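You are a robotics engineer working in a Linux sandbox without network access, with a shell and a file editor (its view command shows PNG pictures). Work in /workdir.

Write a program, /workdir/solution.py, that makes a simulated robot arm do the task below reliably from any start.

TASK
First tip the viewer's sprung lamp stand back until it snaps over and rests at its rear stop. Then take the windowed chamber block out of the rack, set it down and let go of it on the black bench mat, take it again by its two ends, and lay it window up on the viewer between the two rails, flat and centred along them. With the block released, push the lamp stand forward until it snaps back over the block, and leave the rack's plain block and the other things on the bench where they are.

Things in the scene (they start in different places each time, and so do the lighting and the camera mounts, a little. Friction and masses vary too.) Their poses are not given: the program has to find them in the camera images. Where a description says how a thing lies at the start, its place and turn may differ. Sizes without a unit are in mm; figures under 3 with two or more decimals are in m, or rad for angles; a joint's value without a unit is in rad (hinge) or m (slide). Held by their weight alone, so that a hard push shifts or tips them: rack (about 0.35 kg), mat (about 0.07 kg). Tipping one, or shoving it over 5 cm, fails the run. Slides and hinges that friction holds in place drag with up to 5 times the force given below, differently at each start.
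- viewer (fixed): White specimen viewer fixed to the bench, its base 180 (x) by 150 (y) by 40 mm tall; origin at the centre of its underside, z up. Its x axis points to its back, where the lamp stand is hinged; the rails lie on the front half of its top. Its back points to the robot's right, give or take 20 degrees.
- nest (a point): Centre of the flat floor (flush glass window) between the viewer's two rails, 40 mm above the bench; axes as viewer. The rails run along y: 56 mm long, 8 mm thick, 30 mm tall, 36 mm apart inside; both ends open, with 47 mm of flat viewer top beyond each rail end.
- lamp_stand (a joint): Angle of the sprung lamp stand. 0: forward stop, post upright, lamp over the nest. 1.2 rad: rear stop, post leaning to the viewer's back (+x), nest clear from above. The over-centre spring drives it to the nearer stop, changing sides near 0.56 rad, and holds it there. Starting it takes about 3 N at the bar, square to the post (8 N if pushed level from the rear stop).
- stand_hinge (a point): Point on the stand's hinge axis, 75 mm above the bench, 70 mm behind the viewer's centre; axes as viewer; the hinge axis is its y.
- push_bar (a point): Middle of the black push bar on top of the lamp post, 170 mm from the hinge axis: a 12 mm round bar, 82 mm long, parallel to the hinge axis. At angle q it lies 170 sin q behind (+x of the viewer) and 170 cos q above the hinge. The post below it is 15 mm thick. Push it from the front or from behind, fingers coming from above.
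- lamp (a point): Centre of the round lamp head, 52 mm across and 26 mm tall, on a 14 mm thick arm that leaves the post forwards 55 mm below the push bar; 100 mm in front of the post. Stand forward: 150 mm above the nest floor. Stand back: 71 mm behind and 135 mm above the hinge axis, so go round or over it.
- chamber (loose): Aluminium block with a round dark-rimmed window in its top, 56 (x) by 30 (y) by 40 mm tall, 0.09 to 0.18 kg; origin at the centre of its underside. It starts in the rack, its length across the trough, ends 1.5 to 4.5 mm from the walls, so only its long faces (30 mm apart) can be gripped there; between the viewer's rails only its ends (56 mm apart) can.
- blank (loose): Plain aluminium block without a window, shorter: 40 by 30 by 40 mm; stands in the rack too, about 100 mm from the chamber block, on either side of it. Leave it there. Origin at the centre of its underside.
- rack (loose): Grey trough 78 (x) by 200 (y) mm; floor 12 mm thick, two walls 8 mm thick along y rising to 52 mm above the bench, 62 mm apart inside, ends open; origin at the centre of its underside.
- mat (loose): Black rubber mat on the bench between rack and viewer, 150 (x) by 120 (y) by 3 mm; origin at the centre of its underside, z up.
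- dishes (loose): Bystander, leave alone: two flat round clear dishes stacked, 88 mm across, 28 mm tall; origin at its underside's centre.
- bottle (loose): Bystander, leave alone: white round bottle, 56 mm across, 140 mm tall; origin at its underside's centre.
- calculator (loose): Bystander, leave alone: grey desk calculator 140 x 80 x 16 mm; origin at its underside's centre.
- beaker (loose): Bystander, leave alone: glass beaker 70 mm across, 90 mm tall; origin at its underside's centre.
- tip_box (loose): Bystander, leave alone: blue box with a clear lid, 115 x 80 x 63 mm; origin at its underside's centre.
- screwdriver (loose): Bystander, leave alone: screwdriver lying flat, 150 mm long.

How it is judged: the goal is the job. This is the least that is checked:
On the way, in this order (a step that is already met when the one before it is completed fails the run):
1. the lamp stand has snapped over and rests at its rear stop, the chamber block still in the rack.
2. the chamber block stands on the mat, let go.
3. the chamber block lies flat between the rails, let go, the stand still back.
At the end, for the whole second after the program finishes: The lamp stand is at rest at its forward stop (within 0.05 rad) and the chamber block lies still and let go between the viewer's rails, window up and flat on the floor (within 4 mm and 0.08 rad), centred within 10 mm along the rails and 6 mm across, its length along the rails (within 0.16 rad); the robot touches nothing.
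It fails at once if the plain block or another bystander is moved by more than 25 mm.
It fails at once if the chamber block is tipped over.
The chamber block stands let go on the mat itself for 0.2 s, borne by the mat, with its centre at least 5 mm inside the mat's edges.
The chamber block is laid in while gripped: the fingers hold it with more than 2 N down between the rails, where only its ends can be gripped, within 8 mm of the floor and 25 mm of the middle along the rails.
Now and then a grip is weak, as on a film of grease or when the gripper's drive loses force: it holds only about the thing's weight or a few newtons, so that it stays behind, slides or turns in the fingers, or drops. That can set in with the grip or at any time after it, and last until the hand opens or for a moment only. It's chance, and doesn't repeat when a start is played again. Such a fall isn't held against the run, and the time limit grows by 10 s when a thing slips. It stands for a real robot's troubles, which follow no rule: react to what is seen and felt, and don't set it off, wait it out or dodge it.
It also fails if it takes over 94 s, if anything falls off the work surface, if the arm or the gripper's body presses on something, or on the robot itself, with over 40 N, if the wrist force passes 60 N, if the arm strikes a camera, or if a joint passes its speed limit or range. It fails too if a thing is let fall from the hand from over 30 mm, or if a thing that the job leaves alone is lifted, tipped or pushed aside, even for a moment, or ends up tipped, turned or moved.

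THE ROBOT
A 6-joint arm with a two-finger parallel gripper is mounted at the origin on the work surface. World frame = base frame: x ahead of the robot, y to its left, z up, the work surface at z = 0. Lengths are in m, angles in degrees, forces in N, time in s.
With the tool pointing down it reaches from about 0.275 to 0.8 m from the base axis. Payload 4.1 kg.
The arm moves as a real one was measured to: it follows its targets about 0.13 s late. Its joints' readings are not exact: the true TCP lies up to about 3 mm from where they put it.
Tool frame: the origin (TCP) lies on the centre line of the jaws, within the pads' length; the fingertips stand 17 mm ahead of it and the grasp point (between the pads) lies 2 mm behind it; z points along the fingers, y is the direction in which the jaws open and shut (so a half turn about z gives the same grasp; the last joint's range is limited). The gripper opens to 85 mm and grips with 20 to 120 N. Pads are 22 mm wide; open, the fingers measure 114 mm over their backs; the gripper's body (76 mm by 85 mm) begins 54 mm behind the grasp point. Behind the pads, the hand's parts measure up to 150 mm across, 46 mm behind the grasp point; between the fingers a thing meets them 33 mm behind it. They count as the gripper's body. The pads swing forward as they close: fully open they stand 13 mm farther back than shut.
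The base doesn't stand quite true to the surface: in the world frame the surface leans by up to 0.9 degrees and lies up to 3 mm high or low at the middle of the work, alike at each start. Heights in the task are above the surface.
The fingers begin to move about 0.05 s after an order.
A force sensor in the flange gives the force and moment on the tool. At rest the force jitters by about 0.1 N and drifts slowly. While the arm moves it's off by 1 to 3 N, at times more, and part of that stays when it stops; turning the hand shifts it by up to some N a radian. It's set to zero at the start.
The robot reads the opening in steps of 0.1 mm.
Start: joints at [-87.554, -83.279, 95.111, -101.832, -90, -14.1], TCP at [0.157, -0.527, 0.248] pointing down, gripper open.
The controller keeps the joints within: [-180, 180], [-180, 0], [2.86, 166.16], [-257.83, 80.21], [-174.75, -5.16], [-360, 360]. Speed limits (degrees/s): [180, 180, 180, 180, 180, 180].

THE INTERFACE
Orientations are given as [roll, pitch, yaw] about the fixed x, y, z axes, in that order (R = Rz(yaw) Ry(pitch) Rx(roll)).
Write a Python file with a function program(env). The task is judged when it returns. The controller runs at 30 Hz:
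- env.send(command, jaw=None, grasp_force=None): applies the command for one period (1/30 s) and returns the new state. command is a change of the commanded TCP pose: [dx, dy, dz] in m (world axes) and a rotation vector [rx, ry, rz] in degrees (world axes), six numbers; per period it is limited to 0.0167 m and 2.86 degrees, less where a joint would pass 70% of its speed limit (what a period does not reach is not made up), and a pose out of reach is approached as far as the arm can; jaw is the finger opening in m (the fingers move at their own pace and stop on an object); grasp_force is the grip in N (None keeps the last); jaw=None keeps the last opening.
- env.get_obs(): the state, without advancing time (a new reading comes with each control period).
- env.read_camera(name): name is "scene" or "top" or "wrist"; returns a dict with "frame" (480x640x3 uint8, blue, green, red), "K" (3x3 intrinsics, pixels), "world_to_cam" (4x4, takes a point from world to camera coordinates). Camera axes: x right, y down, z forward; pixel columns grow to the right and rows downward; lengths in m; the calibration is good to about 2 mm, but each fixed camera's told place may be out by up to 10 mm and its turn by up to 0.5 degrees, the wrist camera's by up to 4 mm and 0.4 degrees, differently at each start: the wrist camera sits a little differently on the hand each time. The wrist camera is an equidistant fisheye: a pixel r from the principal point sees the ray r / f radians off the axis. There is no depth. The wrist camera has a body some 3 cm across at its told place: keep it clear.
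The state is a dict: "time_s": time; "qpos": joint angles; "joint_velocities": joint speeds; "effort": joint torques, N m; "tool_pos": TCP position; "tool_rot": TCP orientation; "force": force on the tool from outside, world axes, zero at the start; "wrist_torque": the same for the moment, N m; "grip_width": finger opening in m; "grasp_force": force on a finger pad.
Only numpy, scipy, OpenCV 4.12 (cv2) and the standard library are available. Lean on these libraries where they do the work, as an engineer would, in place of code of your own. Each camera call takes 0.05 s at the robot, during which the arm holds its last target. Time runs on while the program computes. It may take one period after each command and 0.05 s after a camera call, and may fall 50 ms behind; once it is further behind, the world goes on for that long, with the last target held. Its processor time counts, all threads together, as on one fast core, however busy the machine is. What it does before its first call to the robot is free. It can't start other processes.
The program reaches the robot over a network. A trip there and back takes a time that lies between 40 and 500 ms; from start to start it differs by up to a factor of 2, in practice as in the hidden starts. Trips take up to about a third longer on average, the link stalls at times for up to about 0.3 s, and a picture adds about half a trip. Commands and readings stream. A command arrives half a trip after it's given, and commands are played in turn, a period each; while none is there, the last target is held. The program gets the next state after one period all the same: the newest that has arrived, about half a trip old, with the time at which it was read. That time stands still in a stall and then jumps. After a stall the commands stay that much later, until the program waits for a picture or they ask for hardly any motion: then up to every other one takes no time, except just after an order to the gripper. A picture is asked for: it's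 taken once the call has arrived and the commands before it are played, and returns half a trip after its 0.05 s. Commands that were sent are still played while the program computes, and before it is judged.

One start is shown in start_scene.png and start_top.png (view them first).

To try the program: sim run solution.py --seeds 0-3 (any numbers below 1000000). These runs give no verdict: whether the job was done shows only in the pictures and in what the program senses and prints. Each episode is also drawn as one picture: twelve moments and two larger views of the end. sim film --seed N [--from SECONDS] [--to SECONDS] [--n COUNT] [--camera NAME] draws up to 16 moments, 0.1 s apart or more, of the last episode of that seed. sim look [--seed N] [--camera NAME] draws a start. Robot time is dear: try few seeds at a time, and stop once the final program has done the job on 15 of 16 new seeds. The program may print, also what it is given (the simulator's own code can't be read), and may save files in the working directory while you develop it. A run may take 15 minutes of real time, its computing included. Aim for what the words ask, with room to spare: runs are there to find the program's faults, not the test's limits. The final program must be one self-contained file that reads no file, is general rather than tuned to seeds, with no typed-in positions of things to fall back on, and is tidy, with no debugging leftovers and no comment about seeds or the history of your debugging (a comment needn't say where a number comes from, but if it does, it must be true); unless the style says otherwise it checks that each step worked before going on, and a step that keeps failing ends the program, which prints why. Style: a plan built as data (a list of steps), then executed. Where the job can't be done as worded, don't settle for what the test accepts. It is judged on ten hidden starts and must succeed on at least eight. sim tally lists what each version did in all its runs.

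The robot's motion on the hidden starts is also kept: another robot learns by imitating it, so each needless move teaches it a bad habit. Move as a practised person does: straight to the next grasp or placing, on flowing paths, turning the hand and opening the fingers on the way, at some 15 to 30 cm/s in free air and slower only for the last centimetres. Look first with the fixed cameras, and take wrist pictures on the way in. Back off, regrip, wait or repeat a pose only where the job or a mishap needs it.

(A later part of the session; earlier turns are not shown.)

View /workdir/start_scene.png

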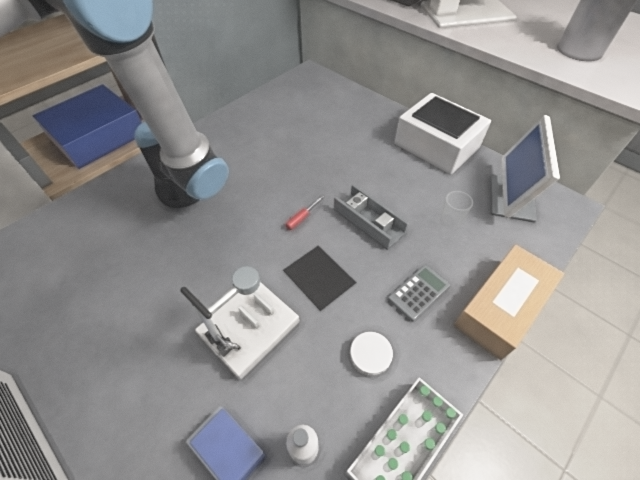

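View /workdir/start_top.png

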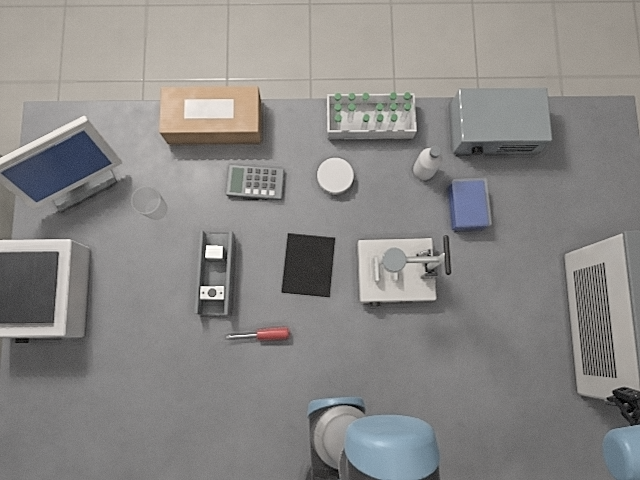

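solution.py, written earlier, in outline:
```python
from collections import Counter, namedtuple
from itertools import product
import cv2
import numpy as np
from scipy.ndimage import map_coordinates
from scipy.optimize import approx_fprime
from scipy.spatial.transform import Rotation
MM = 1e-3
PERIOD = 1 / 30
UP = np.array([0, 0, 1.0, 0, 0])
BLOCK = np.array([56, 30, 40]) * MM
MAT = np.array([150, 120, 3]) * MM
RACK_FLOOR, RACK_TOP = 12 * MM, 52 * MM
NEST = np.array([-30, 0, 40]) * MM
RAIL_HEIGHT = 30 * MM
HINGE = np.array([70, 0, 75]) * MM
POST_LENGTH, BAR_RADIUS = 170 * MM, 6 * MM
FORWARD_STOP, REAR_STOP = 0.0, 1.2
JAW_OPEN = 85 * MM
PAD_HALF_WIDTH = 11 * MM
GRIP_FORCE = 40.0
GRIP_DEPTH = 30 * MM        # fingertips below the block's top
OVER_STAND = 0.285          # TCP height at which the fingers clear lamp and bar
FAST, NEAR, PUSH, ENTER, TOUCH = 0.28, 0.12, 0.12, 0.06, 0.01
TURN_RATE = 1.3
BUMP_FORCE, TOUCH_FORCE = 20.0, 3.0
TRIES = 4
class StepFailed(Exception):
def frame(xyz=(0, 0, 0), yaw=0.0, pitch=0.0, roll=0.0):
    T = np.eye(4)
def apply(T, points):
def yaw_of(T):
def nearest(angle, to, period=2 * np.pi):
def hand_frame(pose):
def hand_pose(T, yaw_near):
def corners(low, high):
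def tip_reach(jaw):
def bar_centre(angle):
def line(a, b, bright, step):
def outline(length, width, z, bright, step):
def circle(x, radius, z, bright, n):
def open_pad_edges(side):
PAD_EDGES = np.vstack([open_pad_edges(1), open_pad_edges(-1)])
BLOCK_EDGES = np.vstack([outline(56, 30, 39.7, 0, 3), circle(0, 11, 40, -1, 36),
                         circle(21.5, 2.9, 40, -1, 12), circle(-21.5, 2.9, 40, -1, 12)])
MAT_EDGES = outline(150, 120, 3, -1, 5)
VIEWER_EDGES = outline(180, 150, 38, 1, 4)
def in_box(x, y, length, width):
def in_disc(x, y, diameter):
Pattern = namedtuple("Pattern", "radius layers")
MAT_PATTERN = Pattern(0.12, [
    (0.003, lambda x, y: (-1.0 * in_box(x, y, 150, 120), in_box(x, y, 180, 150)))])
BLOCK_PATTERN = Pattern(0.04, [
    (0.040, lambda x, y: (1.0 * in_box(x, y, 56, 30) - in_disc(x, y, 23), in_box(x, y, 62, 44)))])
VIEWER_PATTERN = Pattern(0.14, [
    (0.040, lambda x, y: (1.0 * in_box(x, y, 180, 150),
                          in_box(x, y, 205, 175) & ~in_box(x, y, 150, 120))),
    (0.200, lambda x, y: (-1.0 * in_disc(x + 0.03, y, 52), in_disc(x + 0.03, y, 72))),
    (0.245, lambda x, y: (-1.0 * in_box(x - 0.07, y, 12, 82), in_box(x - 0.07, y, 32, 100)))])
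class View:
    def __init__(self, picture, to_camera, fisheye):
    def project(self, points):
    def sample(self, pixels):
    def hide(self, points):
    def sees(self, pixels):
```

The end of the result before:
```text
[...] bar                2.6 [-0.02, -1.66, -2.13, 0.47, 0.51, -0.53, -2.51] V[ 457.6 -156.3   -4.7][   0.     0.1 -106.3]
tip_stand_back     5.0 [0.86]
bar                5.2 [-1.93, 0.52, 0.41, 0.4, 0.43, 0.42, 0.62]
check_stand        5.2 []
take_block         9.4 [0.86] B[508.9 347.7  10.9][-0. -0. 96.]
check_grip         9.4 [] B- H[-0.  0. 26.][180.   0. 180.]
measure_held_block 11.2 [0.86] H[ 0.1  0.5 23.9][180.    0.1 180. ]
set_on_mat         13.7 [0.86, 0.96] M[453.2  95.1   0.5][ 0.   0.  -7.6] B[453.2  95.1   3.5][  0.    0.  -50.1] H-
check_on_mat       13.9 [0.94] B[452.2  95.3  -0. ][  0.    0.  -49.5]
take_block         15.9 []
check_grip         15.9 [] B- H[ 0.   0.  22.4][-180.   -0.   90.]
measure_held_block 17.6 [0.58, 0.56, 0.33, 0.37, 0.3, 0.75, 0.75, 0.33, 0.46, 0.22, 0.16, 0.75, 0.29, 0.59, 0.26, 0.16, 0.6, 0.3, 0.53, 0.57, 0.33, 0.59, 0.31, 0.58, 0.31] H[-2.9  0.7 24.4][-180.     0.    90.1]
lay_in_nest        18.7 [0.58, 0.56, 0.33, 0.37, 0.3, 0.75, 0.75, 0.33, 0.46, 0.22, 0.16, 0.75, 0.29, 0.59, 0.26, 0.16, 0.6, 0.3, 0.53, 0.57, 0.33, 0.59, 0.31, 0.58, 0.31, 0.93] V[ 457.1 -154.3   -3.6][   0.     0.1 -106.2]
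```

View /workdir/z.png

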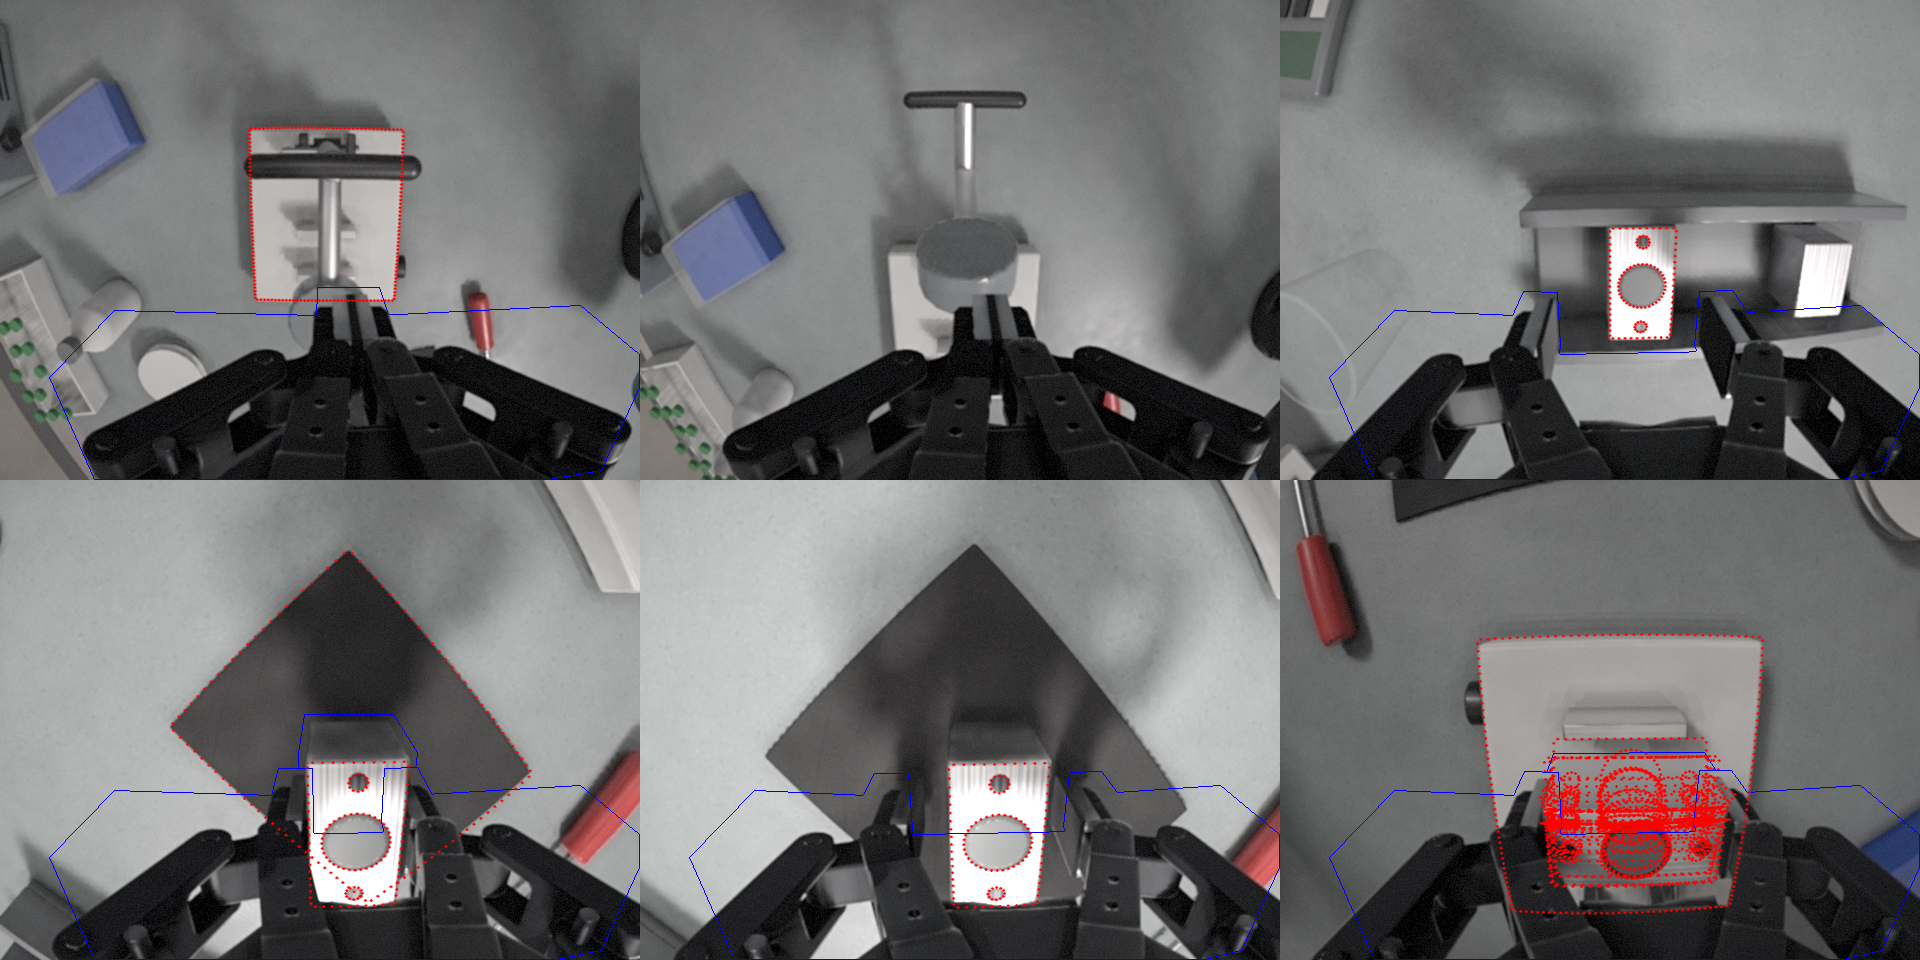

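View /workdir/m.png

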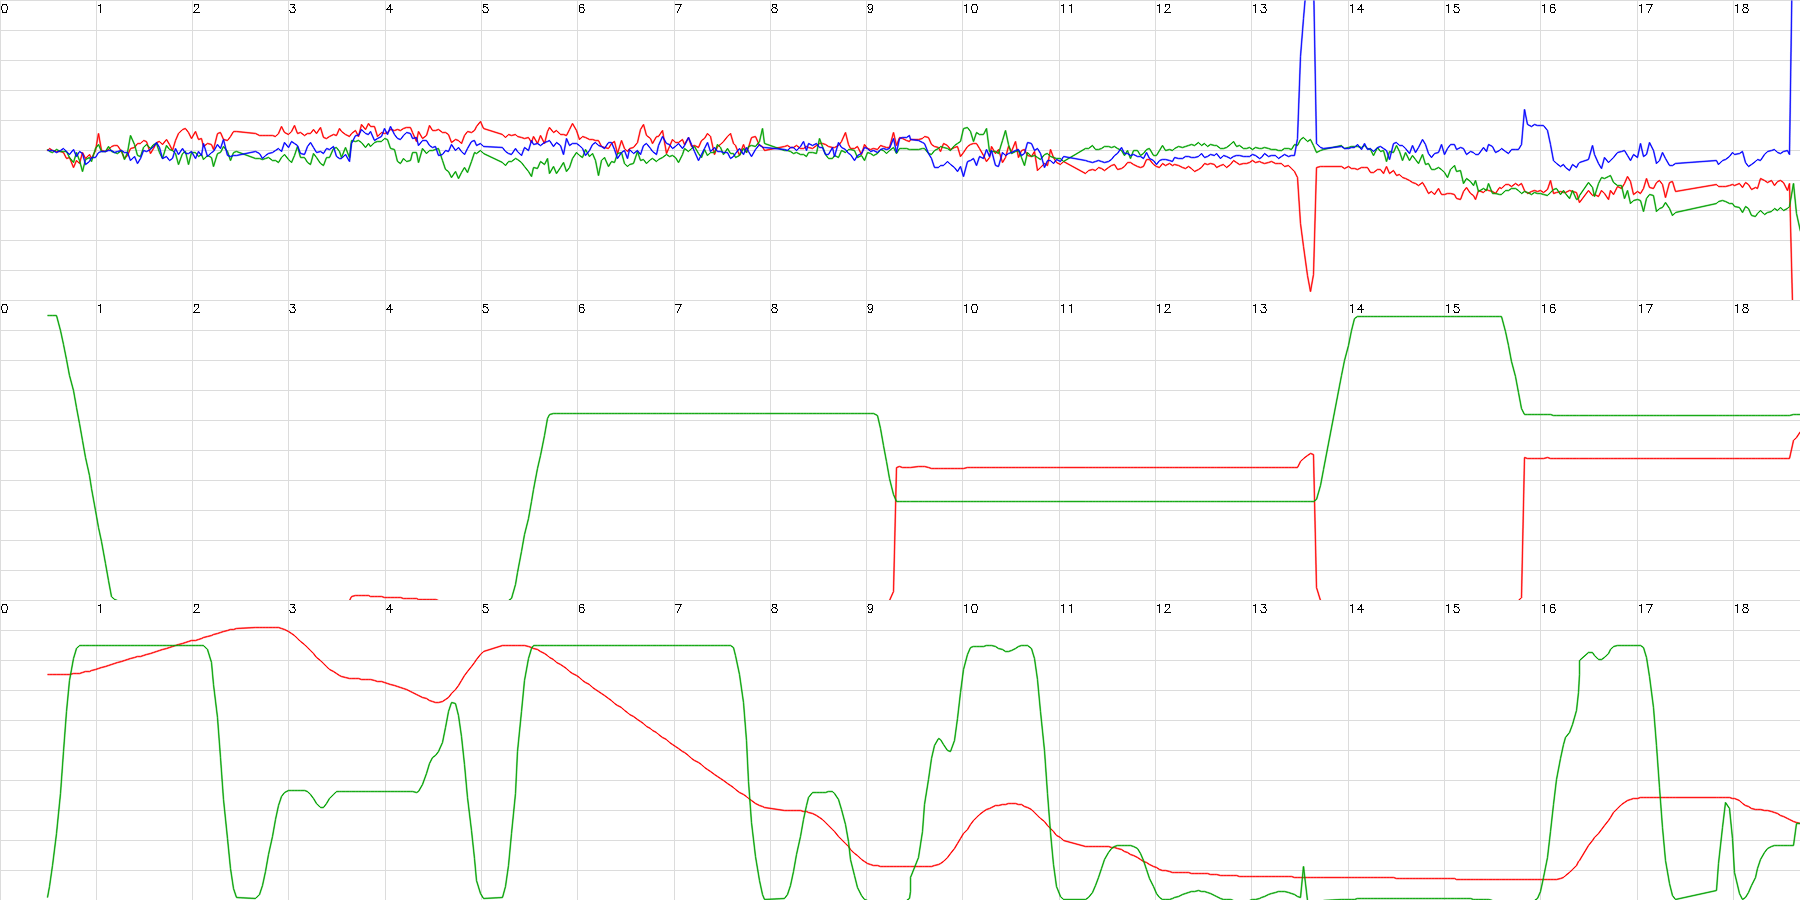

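```bash
cd /workdir; cp data/run_6533.pkl data/a0.pkl; cat > t5.py <<'E'
import pickle,sys
from solution import *
np.set_printoptions(precision=2,suppress=True,linewidth=200)
L=pickle.load(open('data/a0.pkl','rb')); told,true=L['ev'][0][-2:]
def V(i):
    d=L['pics'][i][1]; tool=np.linalg.inv(d['world_to_cam'])@told
    return View(d,true@np.linalg.inv(tool),True),tool,d
def s(T): return '%s%s'%(T[:3,3]*1e3,Rotation.from_matrix(T[:3,:3]).as_euler('xyz',degrees=True))
def zoom(v,d,P,E,h=100,k=3):
    uv=v.project(apply(P,E[:,:3])); c=(uv.min(0)+uv.max(0))/2
    M=np.array([[k,0,k*(h-c[0])],[0,k,k*(h-c[1])]]); im=cv2.warpAffine(d['frame'],M,(2*h*k,2*h*k),flags=cv2.INTER_CUBIC)
    for p in uv@M[:,:2].T+M[:,2]: cv2.circle(im,tuple(np.round(p).astype(int)),1,(0,0,255),-1)
    return im
if __name__=='__main__':
  z=L['tr'][0][0]['tool_pos'][2]
  for o,c,k in L['tr']:
    z+=c[2]
    if 13.2<o['time_s']<13.8 or o['time_s']>18.4: print(round(o['time_s'],2),round(z*1e3,2),o['tool_pos']*1e3,o['force'],o['wrist_torque'],round(o['grip_width']*1e3,1))
  ims=[]
  parts={'all':BLOCK_EDGES,'outline':outline(56,30,39.7,0,3),'marks':BLOCK_EDGES[-60:]}
  for i,g in ((4,frame((.5089,.3477,.011),np.radians(96))),(5,None),(6,frame((.4522,.0953,0),np.radians(-49.5))),(7,None)):
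    v,tool,d=V(i)
    if g is None: g=tool@frame((0,0,.024),np.pi if i==5 else np.pi/2,0,np.pi)
    for n,E in parts.items():
        P,q=v.fit(E,g,upright(.005,.02),8); print(i,n,s(P),s(np.linalg.inv(tool)@P),round(q,2))
        if n=='all': ims.append(zoom(v,d,P,E,110,4))
  cv2.imwrite('z.png',np.vstack([np.hstack(ims[:2]),np.hstack(ims[2:])]))
E
python3 t5.py
```

View /workdir/z.png

```text
13.21 25.61 [453.4   95.52  26.23] [-1.97  0.16 -0.88] [0.01 0.06 0.01] 29.6
13.24 25.33 [453.4   95.52  26.19] [-2.19  0.14 -0.94] [0.01 0.07 0.01] 29.6
13.28 25.01 [453.41  95.52  26.12] [-2.25 -0.02 -1.5 ] [0.   0.07 0.01] 29.6
13.31 24.69 [453.41  95.52  26.  ] [-2.26 -0.08 -1.1 ] [-0.    0.09  0.01] 29.6
13.34 24.37 [453.41  95.52  25.84] [-2.82  0.19 -0.76] [0.01 0.09 0.01] 29.6
13.38 24.08 [453.4   95.52  25.63] [-2.51  0.32 -1.06] [0.01 0.09 0.01] 29.6
13.41 23.84 [453.41  95.52  25.39] [-3.07  0.14 -0.99] [0.02 0.11 0.02] 29.6
13.44 23.64 [453.4   95.52  25.11] [-3.66  0.94 -0.96] [0.03 0.11 0.02] 29.6
13.47 23.5 [453.4   95.52  24.82] [-4.63  0.67  1.91] [0.09 0.3  0.02] 29.6
13.51 23.41 [453.43  95.54  24.63] [-12.26   1.79  15.63] [ 0.16  2.2  -0.05] 29.6
13.53 24.64 [453.44  95.55  24.56] [-16.03   2.12  21.88] [ 0.13  3.14 -0.07] 29.6
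13.57 24.64 [453.46  95.56  24.49] [-20.84   1.43  29.96] [ 0.08  4.35 -0.08] 29.6
13.61 24.64 [453.47  95.56  24.46] [-23.6    1.75  35.15] [ 0.04  5.04 -0.08] 29.6
13.64 24.64 [453.45  95.57  24.5 ] [-20.82   0.79  28.96] [-0.03  4.35 -0.09] 29.6
13.68 24.64 [453.43  95.57  24.61] [-2.98 -0.35  1.03] [-0.07  0.04  0.01] 30.0
13.71 24.64 [453.52  95.56  24.58] [-2.81 -0.01  0.48] [0.01 0.07 0.01] 34.3
13.74 24.64 [453.53  95.55  24.58] [-2.73  0.    0.25] [-0.    0.1   0.01] 39.2
18.43 86.9 [ 465.58 -122.56   96.27] [-5.98 -9.74  0.07] [-0.35  0.19  0.11] 55.5
18.46 84.9 [ 465.59 -122.56   95.02] [ -5.22 -10.1   -0.38] [-0.34  0.17  0.1 ] 55.5
18.49 82.9 [ 465.57 -122.55   93.48] [-5.15 -9.57 -0.64] [-0.33  0.18  0.1 ] 55.5
18.52 80.9 [ 465.52 -122.53   91.75] [ -5.49 -10.09  -0.28] [-0.34  0.17  0.1 ] 55.5
18.56 78.9 [ 465.55 -122.54   89.99] [-6.8  -9.75 -0.  ] [-0.34  0.18  0.11] 55.5
18.58 76.9 [ 465.56 -122.53   88.6 ] [-5.54 -9.5  -0.75] [-0.34  0.16  0.11] 55.5
18.62 74.9 [ 465.6  -122.72   86.47] [-32.15  -5.53  44.95] [0.93 6.38 0.37] 55.6
18.66 77.64 [ 465.53 -123.22   85.25] [-34.02 -10.54  44.34] [-0.16  7.38  0.33] 55.6
18.69 80.38 [ 465.45 -123.67   83.75] [-39.47 -13.58  49.3 ] [-0.88  8.5   0.38] 55.6
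4 all [508.93 347.74  10.82][-0.01 -0.03 96.  ] [-0.16  7.88 88.16][179.97   0.03 179.89] 0.86
4 outline [509.04 347.33  12.86][-0.   -0.04 95.73] [ 0.26  7.8  86.12][ 179.97    0.04 -179.84] 0.95
4 marks [508.95 348.21   9.65][-0.01 -0.01 95.93] [-0.62  7.8  89.33][179.96   0.01 179.97] 0.93
5 all [457.69 102.29  36.47][  0.04  -0.09 129.53] [ 0.06  0.56 23.83][179.99   0.08 179.83] 0.81
5 outline [457.26 102.85  34.62][  0.04   0.01 129.45] [-0.64  0.54 25.67][179.99  -0.02 179.91] 0.81
5 marks [458.21 101.78  37.57][  0.04  -0.06 129.53] [ 0.79  0.48 22.73][-180.      0.05  179.84] 1.0
6 all [452.29  95.38   0.16][  0.04   0.04 -49.89] [-0.7   1.03 24.45][-179.97   -0.11   -0.26] 0.89
6 outline [452.3   95.47  -0.19][  0.01  -0.01 -49.9 ] [-0.77  0.96 24.8 ][180.    -0.05  -0.26] 0.83
6 marks [452.46  95.03   0.73][  0.01   0.05 -49.95] [-0.33  1.12 23.88][-179.99   -0.11   -0.2 ] 1.0
7 all [ 465.83 -125.04   91.53][  0.04   0.01 -17.1 ] [-1.09  0.45 21.15][-179.99    0.     90.19] 0.85
7 outline [ 465.68 -125.89   90.16][  0.05  -0.   -17.18] [-1.95  0.55 22.52][-179.99    0.01   90.27] 0.79
7 marks [ 465.84 -124.66   92.22][  0.     0.02 -16.88] [-0.73  0.34 20.46][179.97  -0.01  89.97] 1.0
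```

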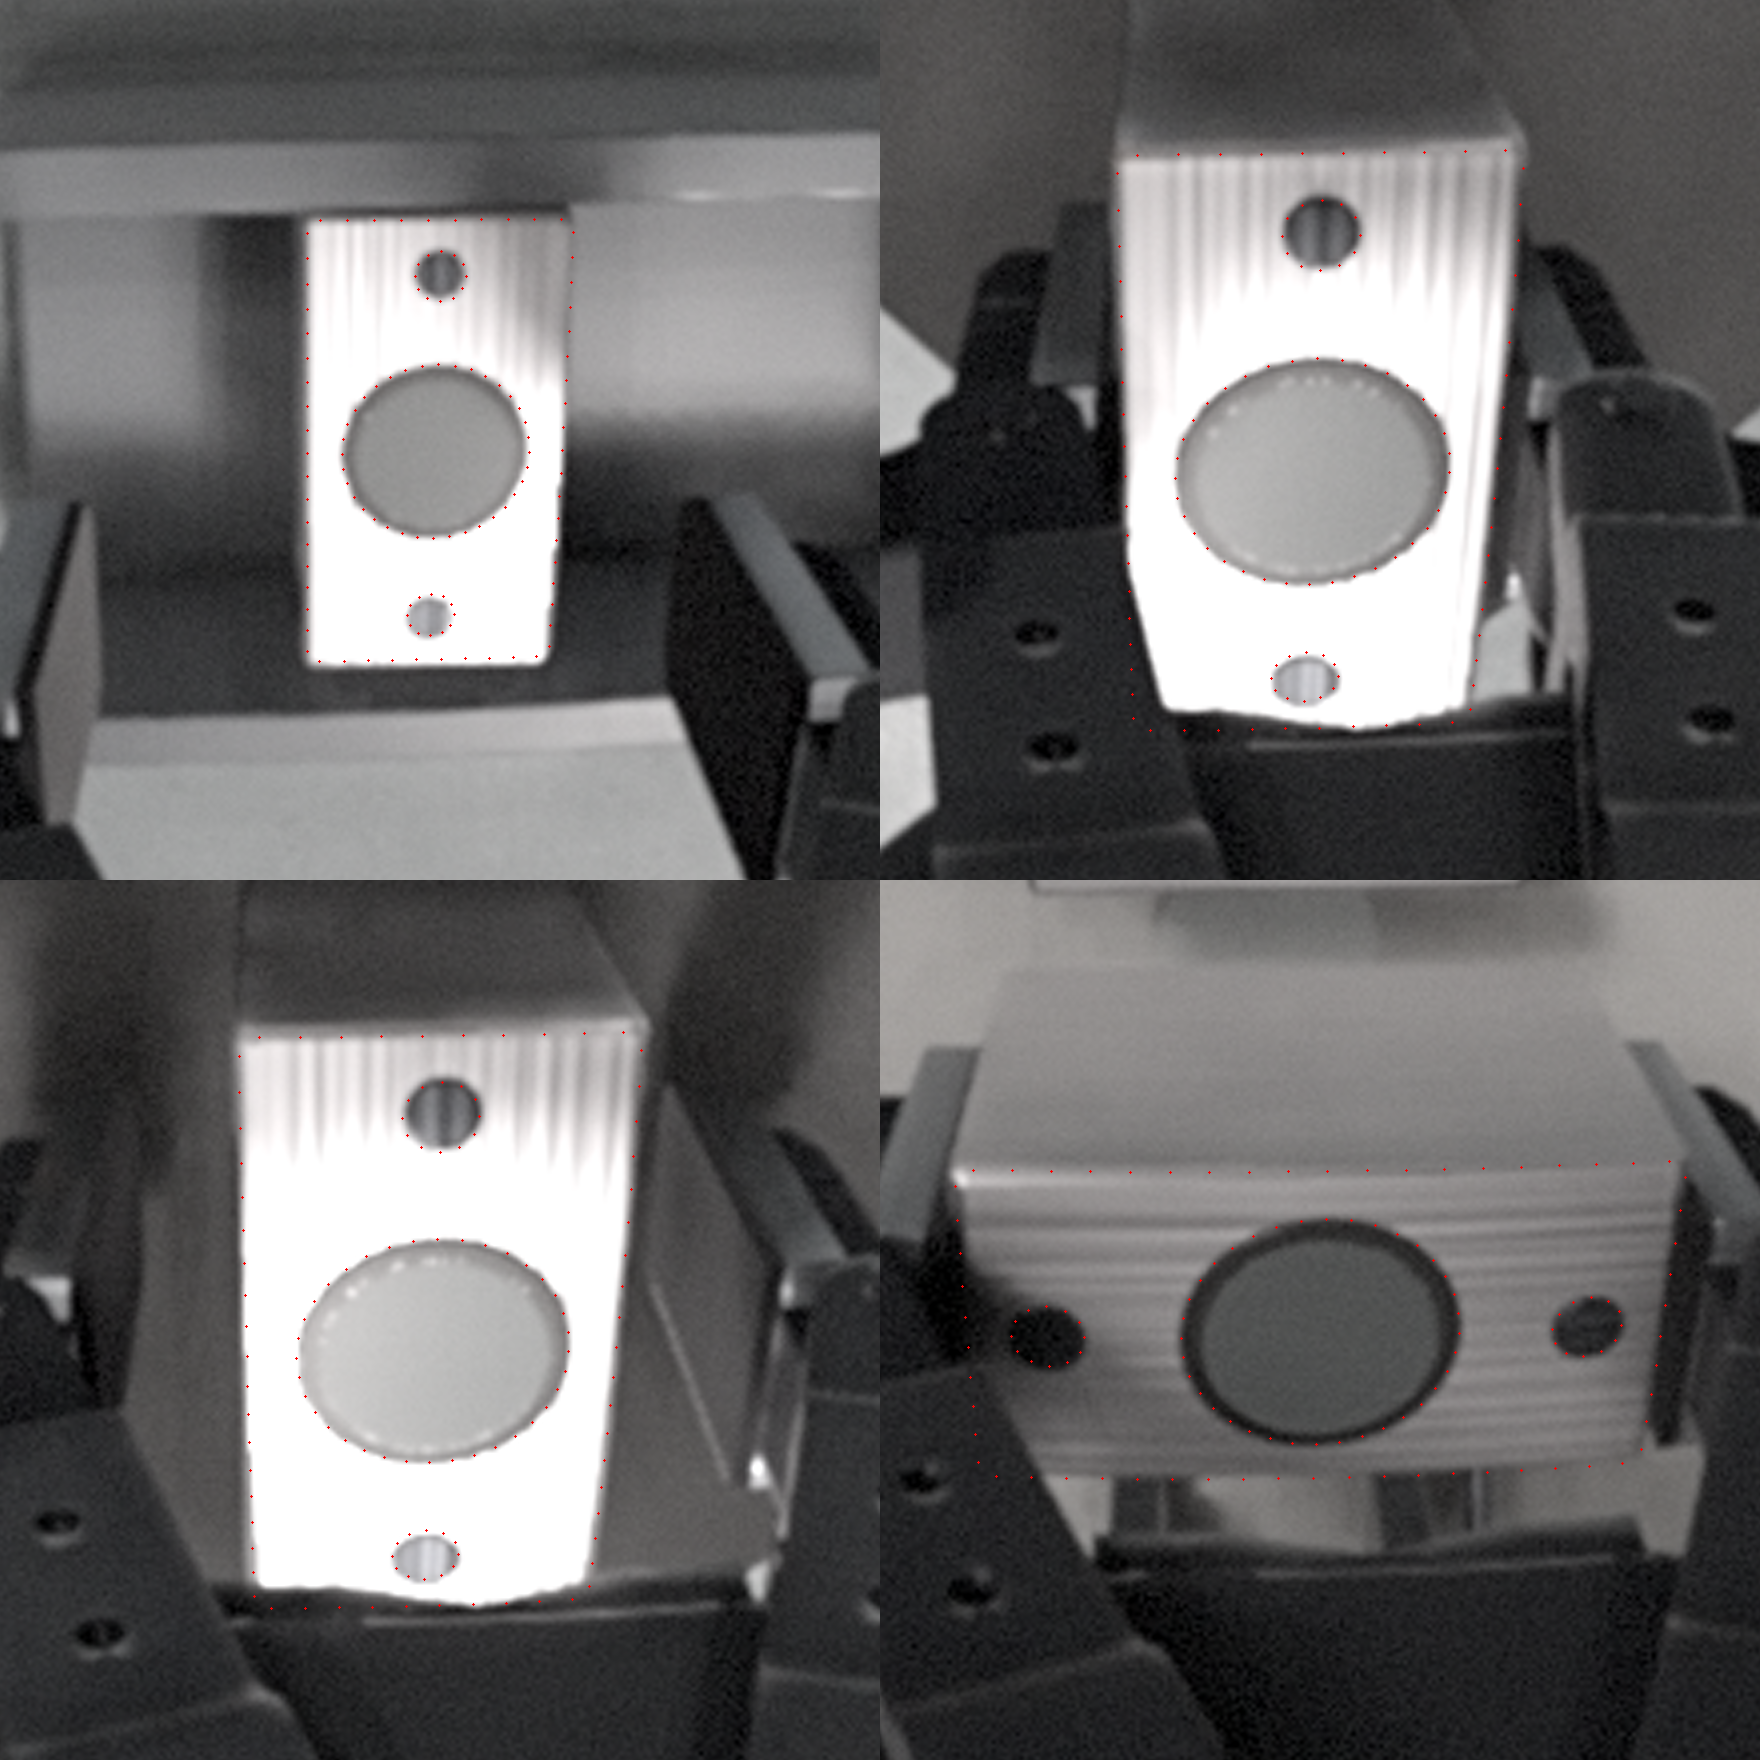

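```bash
cd /workdir; cat > t6.py <<'E'
from t5 import *
v,tool,d=V(7); P=L['ev'][2][3]; print(s(P), apply(np.linalg.inv(P),np.linalg.inv(v.to_camera)[:3,3])*1e3)
R=np.vstack([outline(8,56,70,0,2),line((-4,28,40),(-4,-28,40),0,2)]); R[:,0]-=.052
E=np.vstack([VIEWER_EDGES,R,line((-90,75,0),(-90,-75,0),0,4)])
uv=v.project(apply(P,E[:,:3])); k=5; M=np.array([[k,0,-k*180],[0,k,-k*130.]]); im=cv2.warpAffine(d['frame'],M,(1600,800),flags=cv2.INTER_CUBIC)
for p in uv@M[:,:2].T+M[:,2]: cv2.circle(im,tuple(np.round(p).astype(int)),1,(0,0,255),-1)
cv2.imwrite('z.png',im)
Q,q=v.fit(R,P,upright(.003,.003),4); print(s(Q),q)
E
python3 t6.py
```

View /workdir/z.png

```text
[ 457.57 -156.28   -4.69][   0.01    0.06 -106.26] [-106.07   -9.72  240.73]
[ 456.27 -158.33   -8.77][   0.01   -0.07 -106.26] 0.9239130434782609
```

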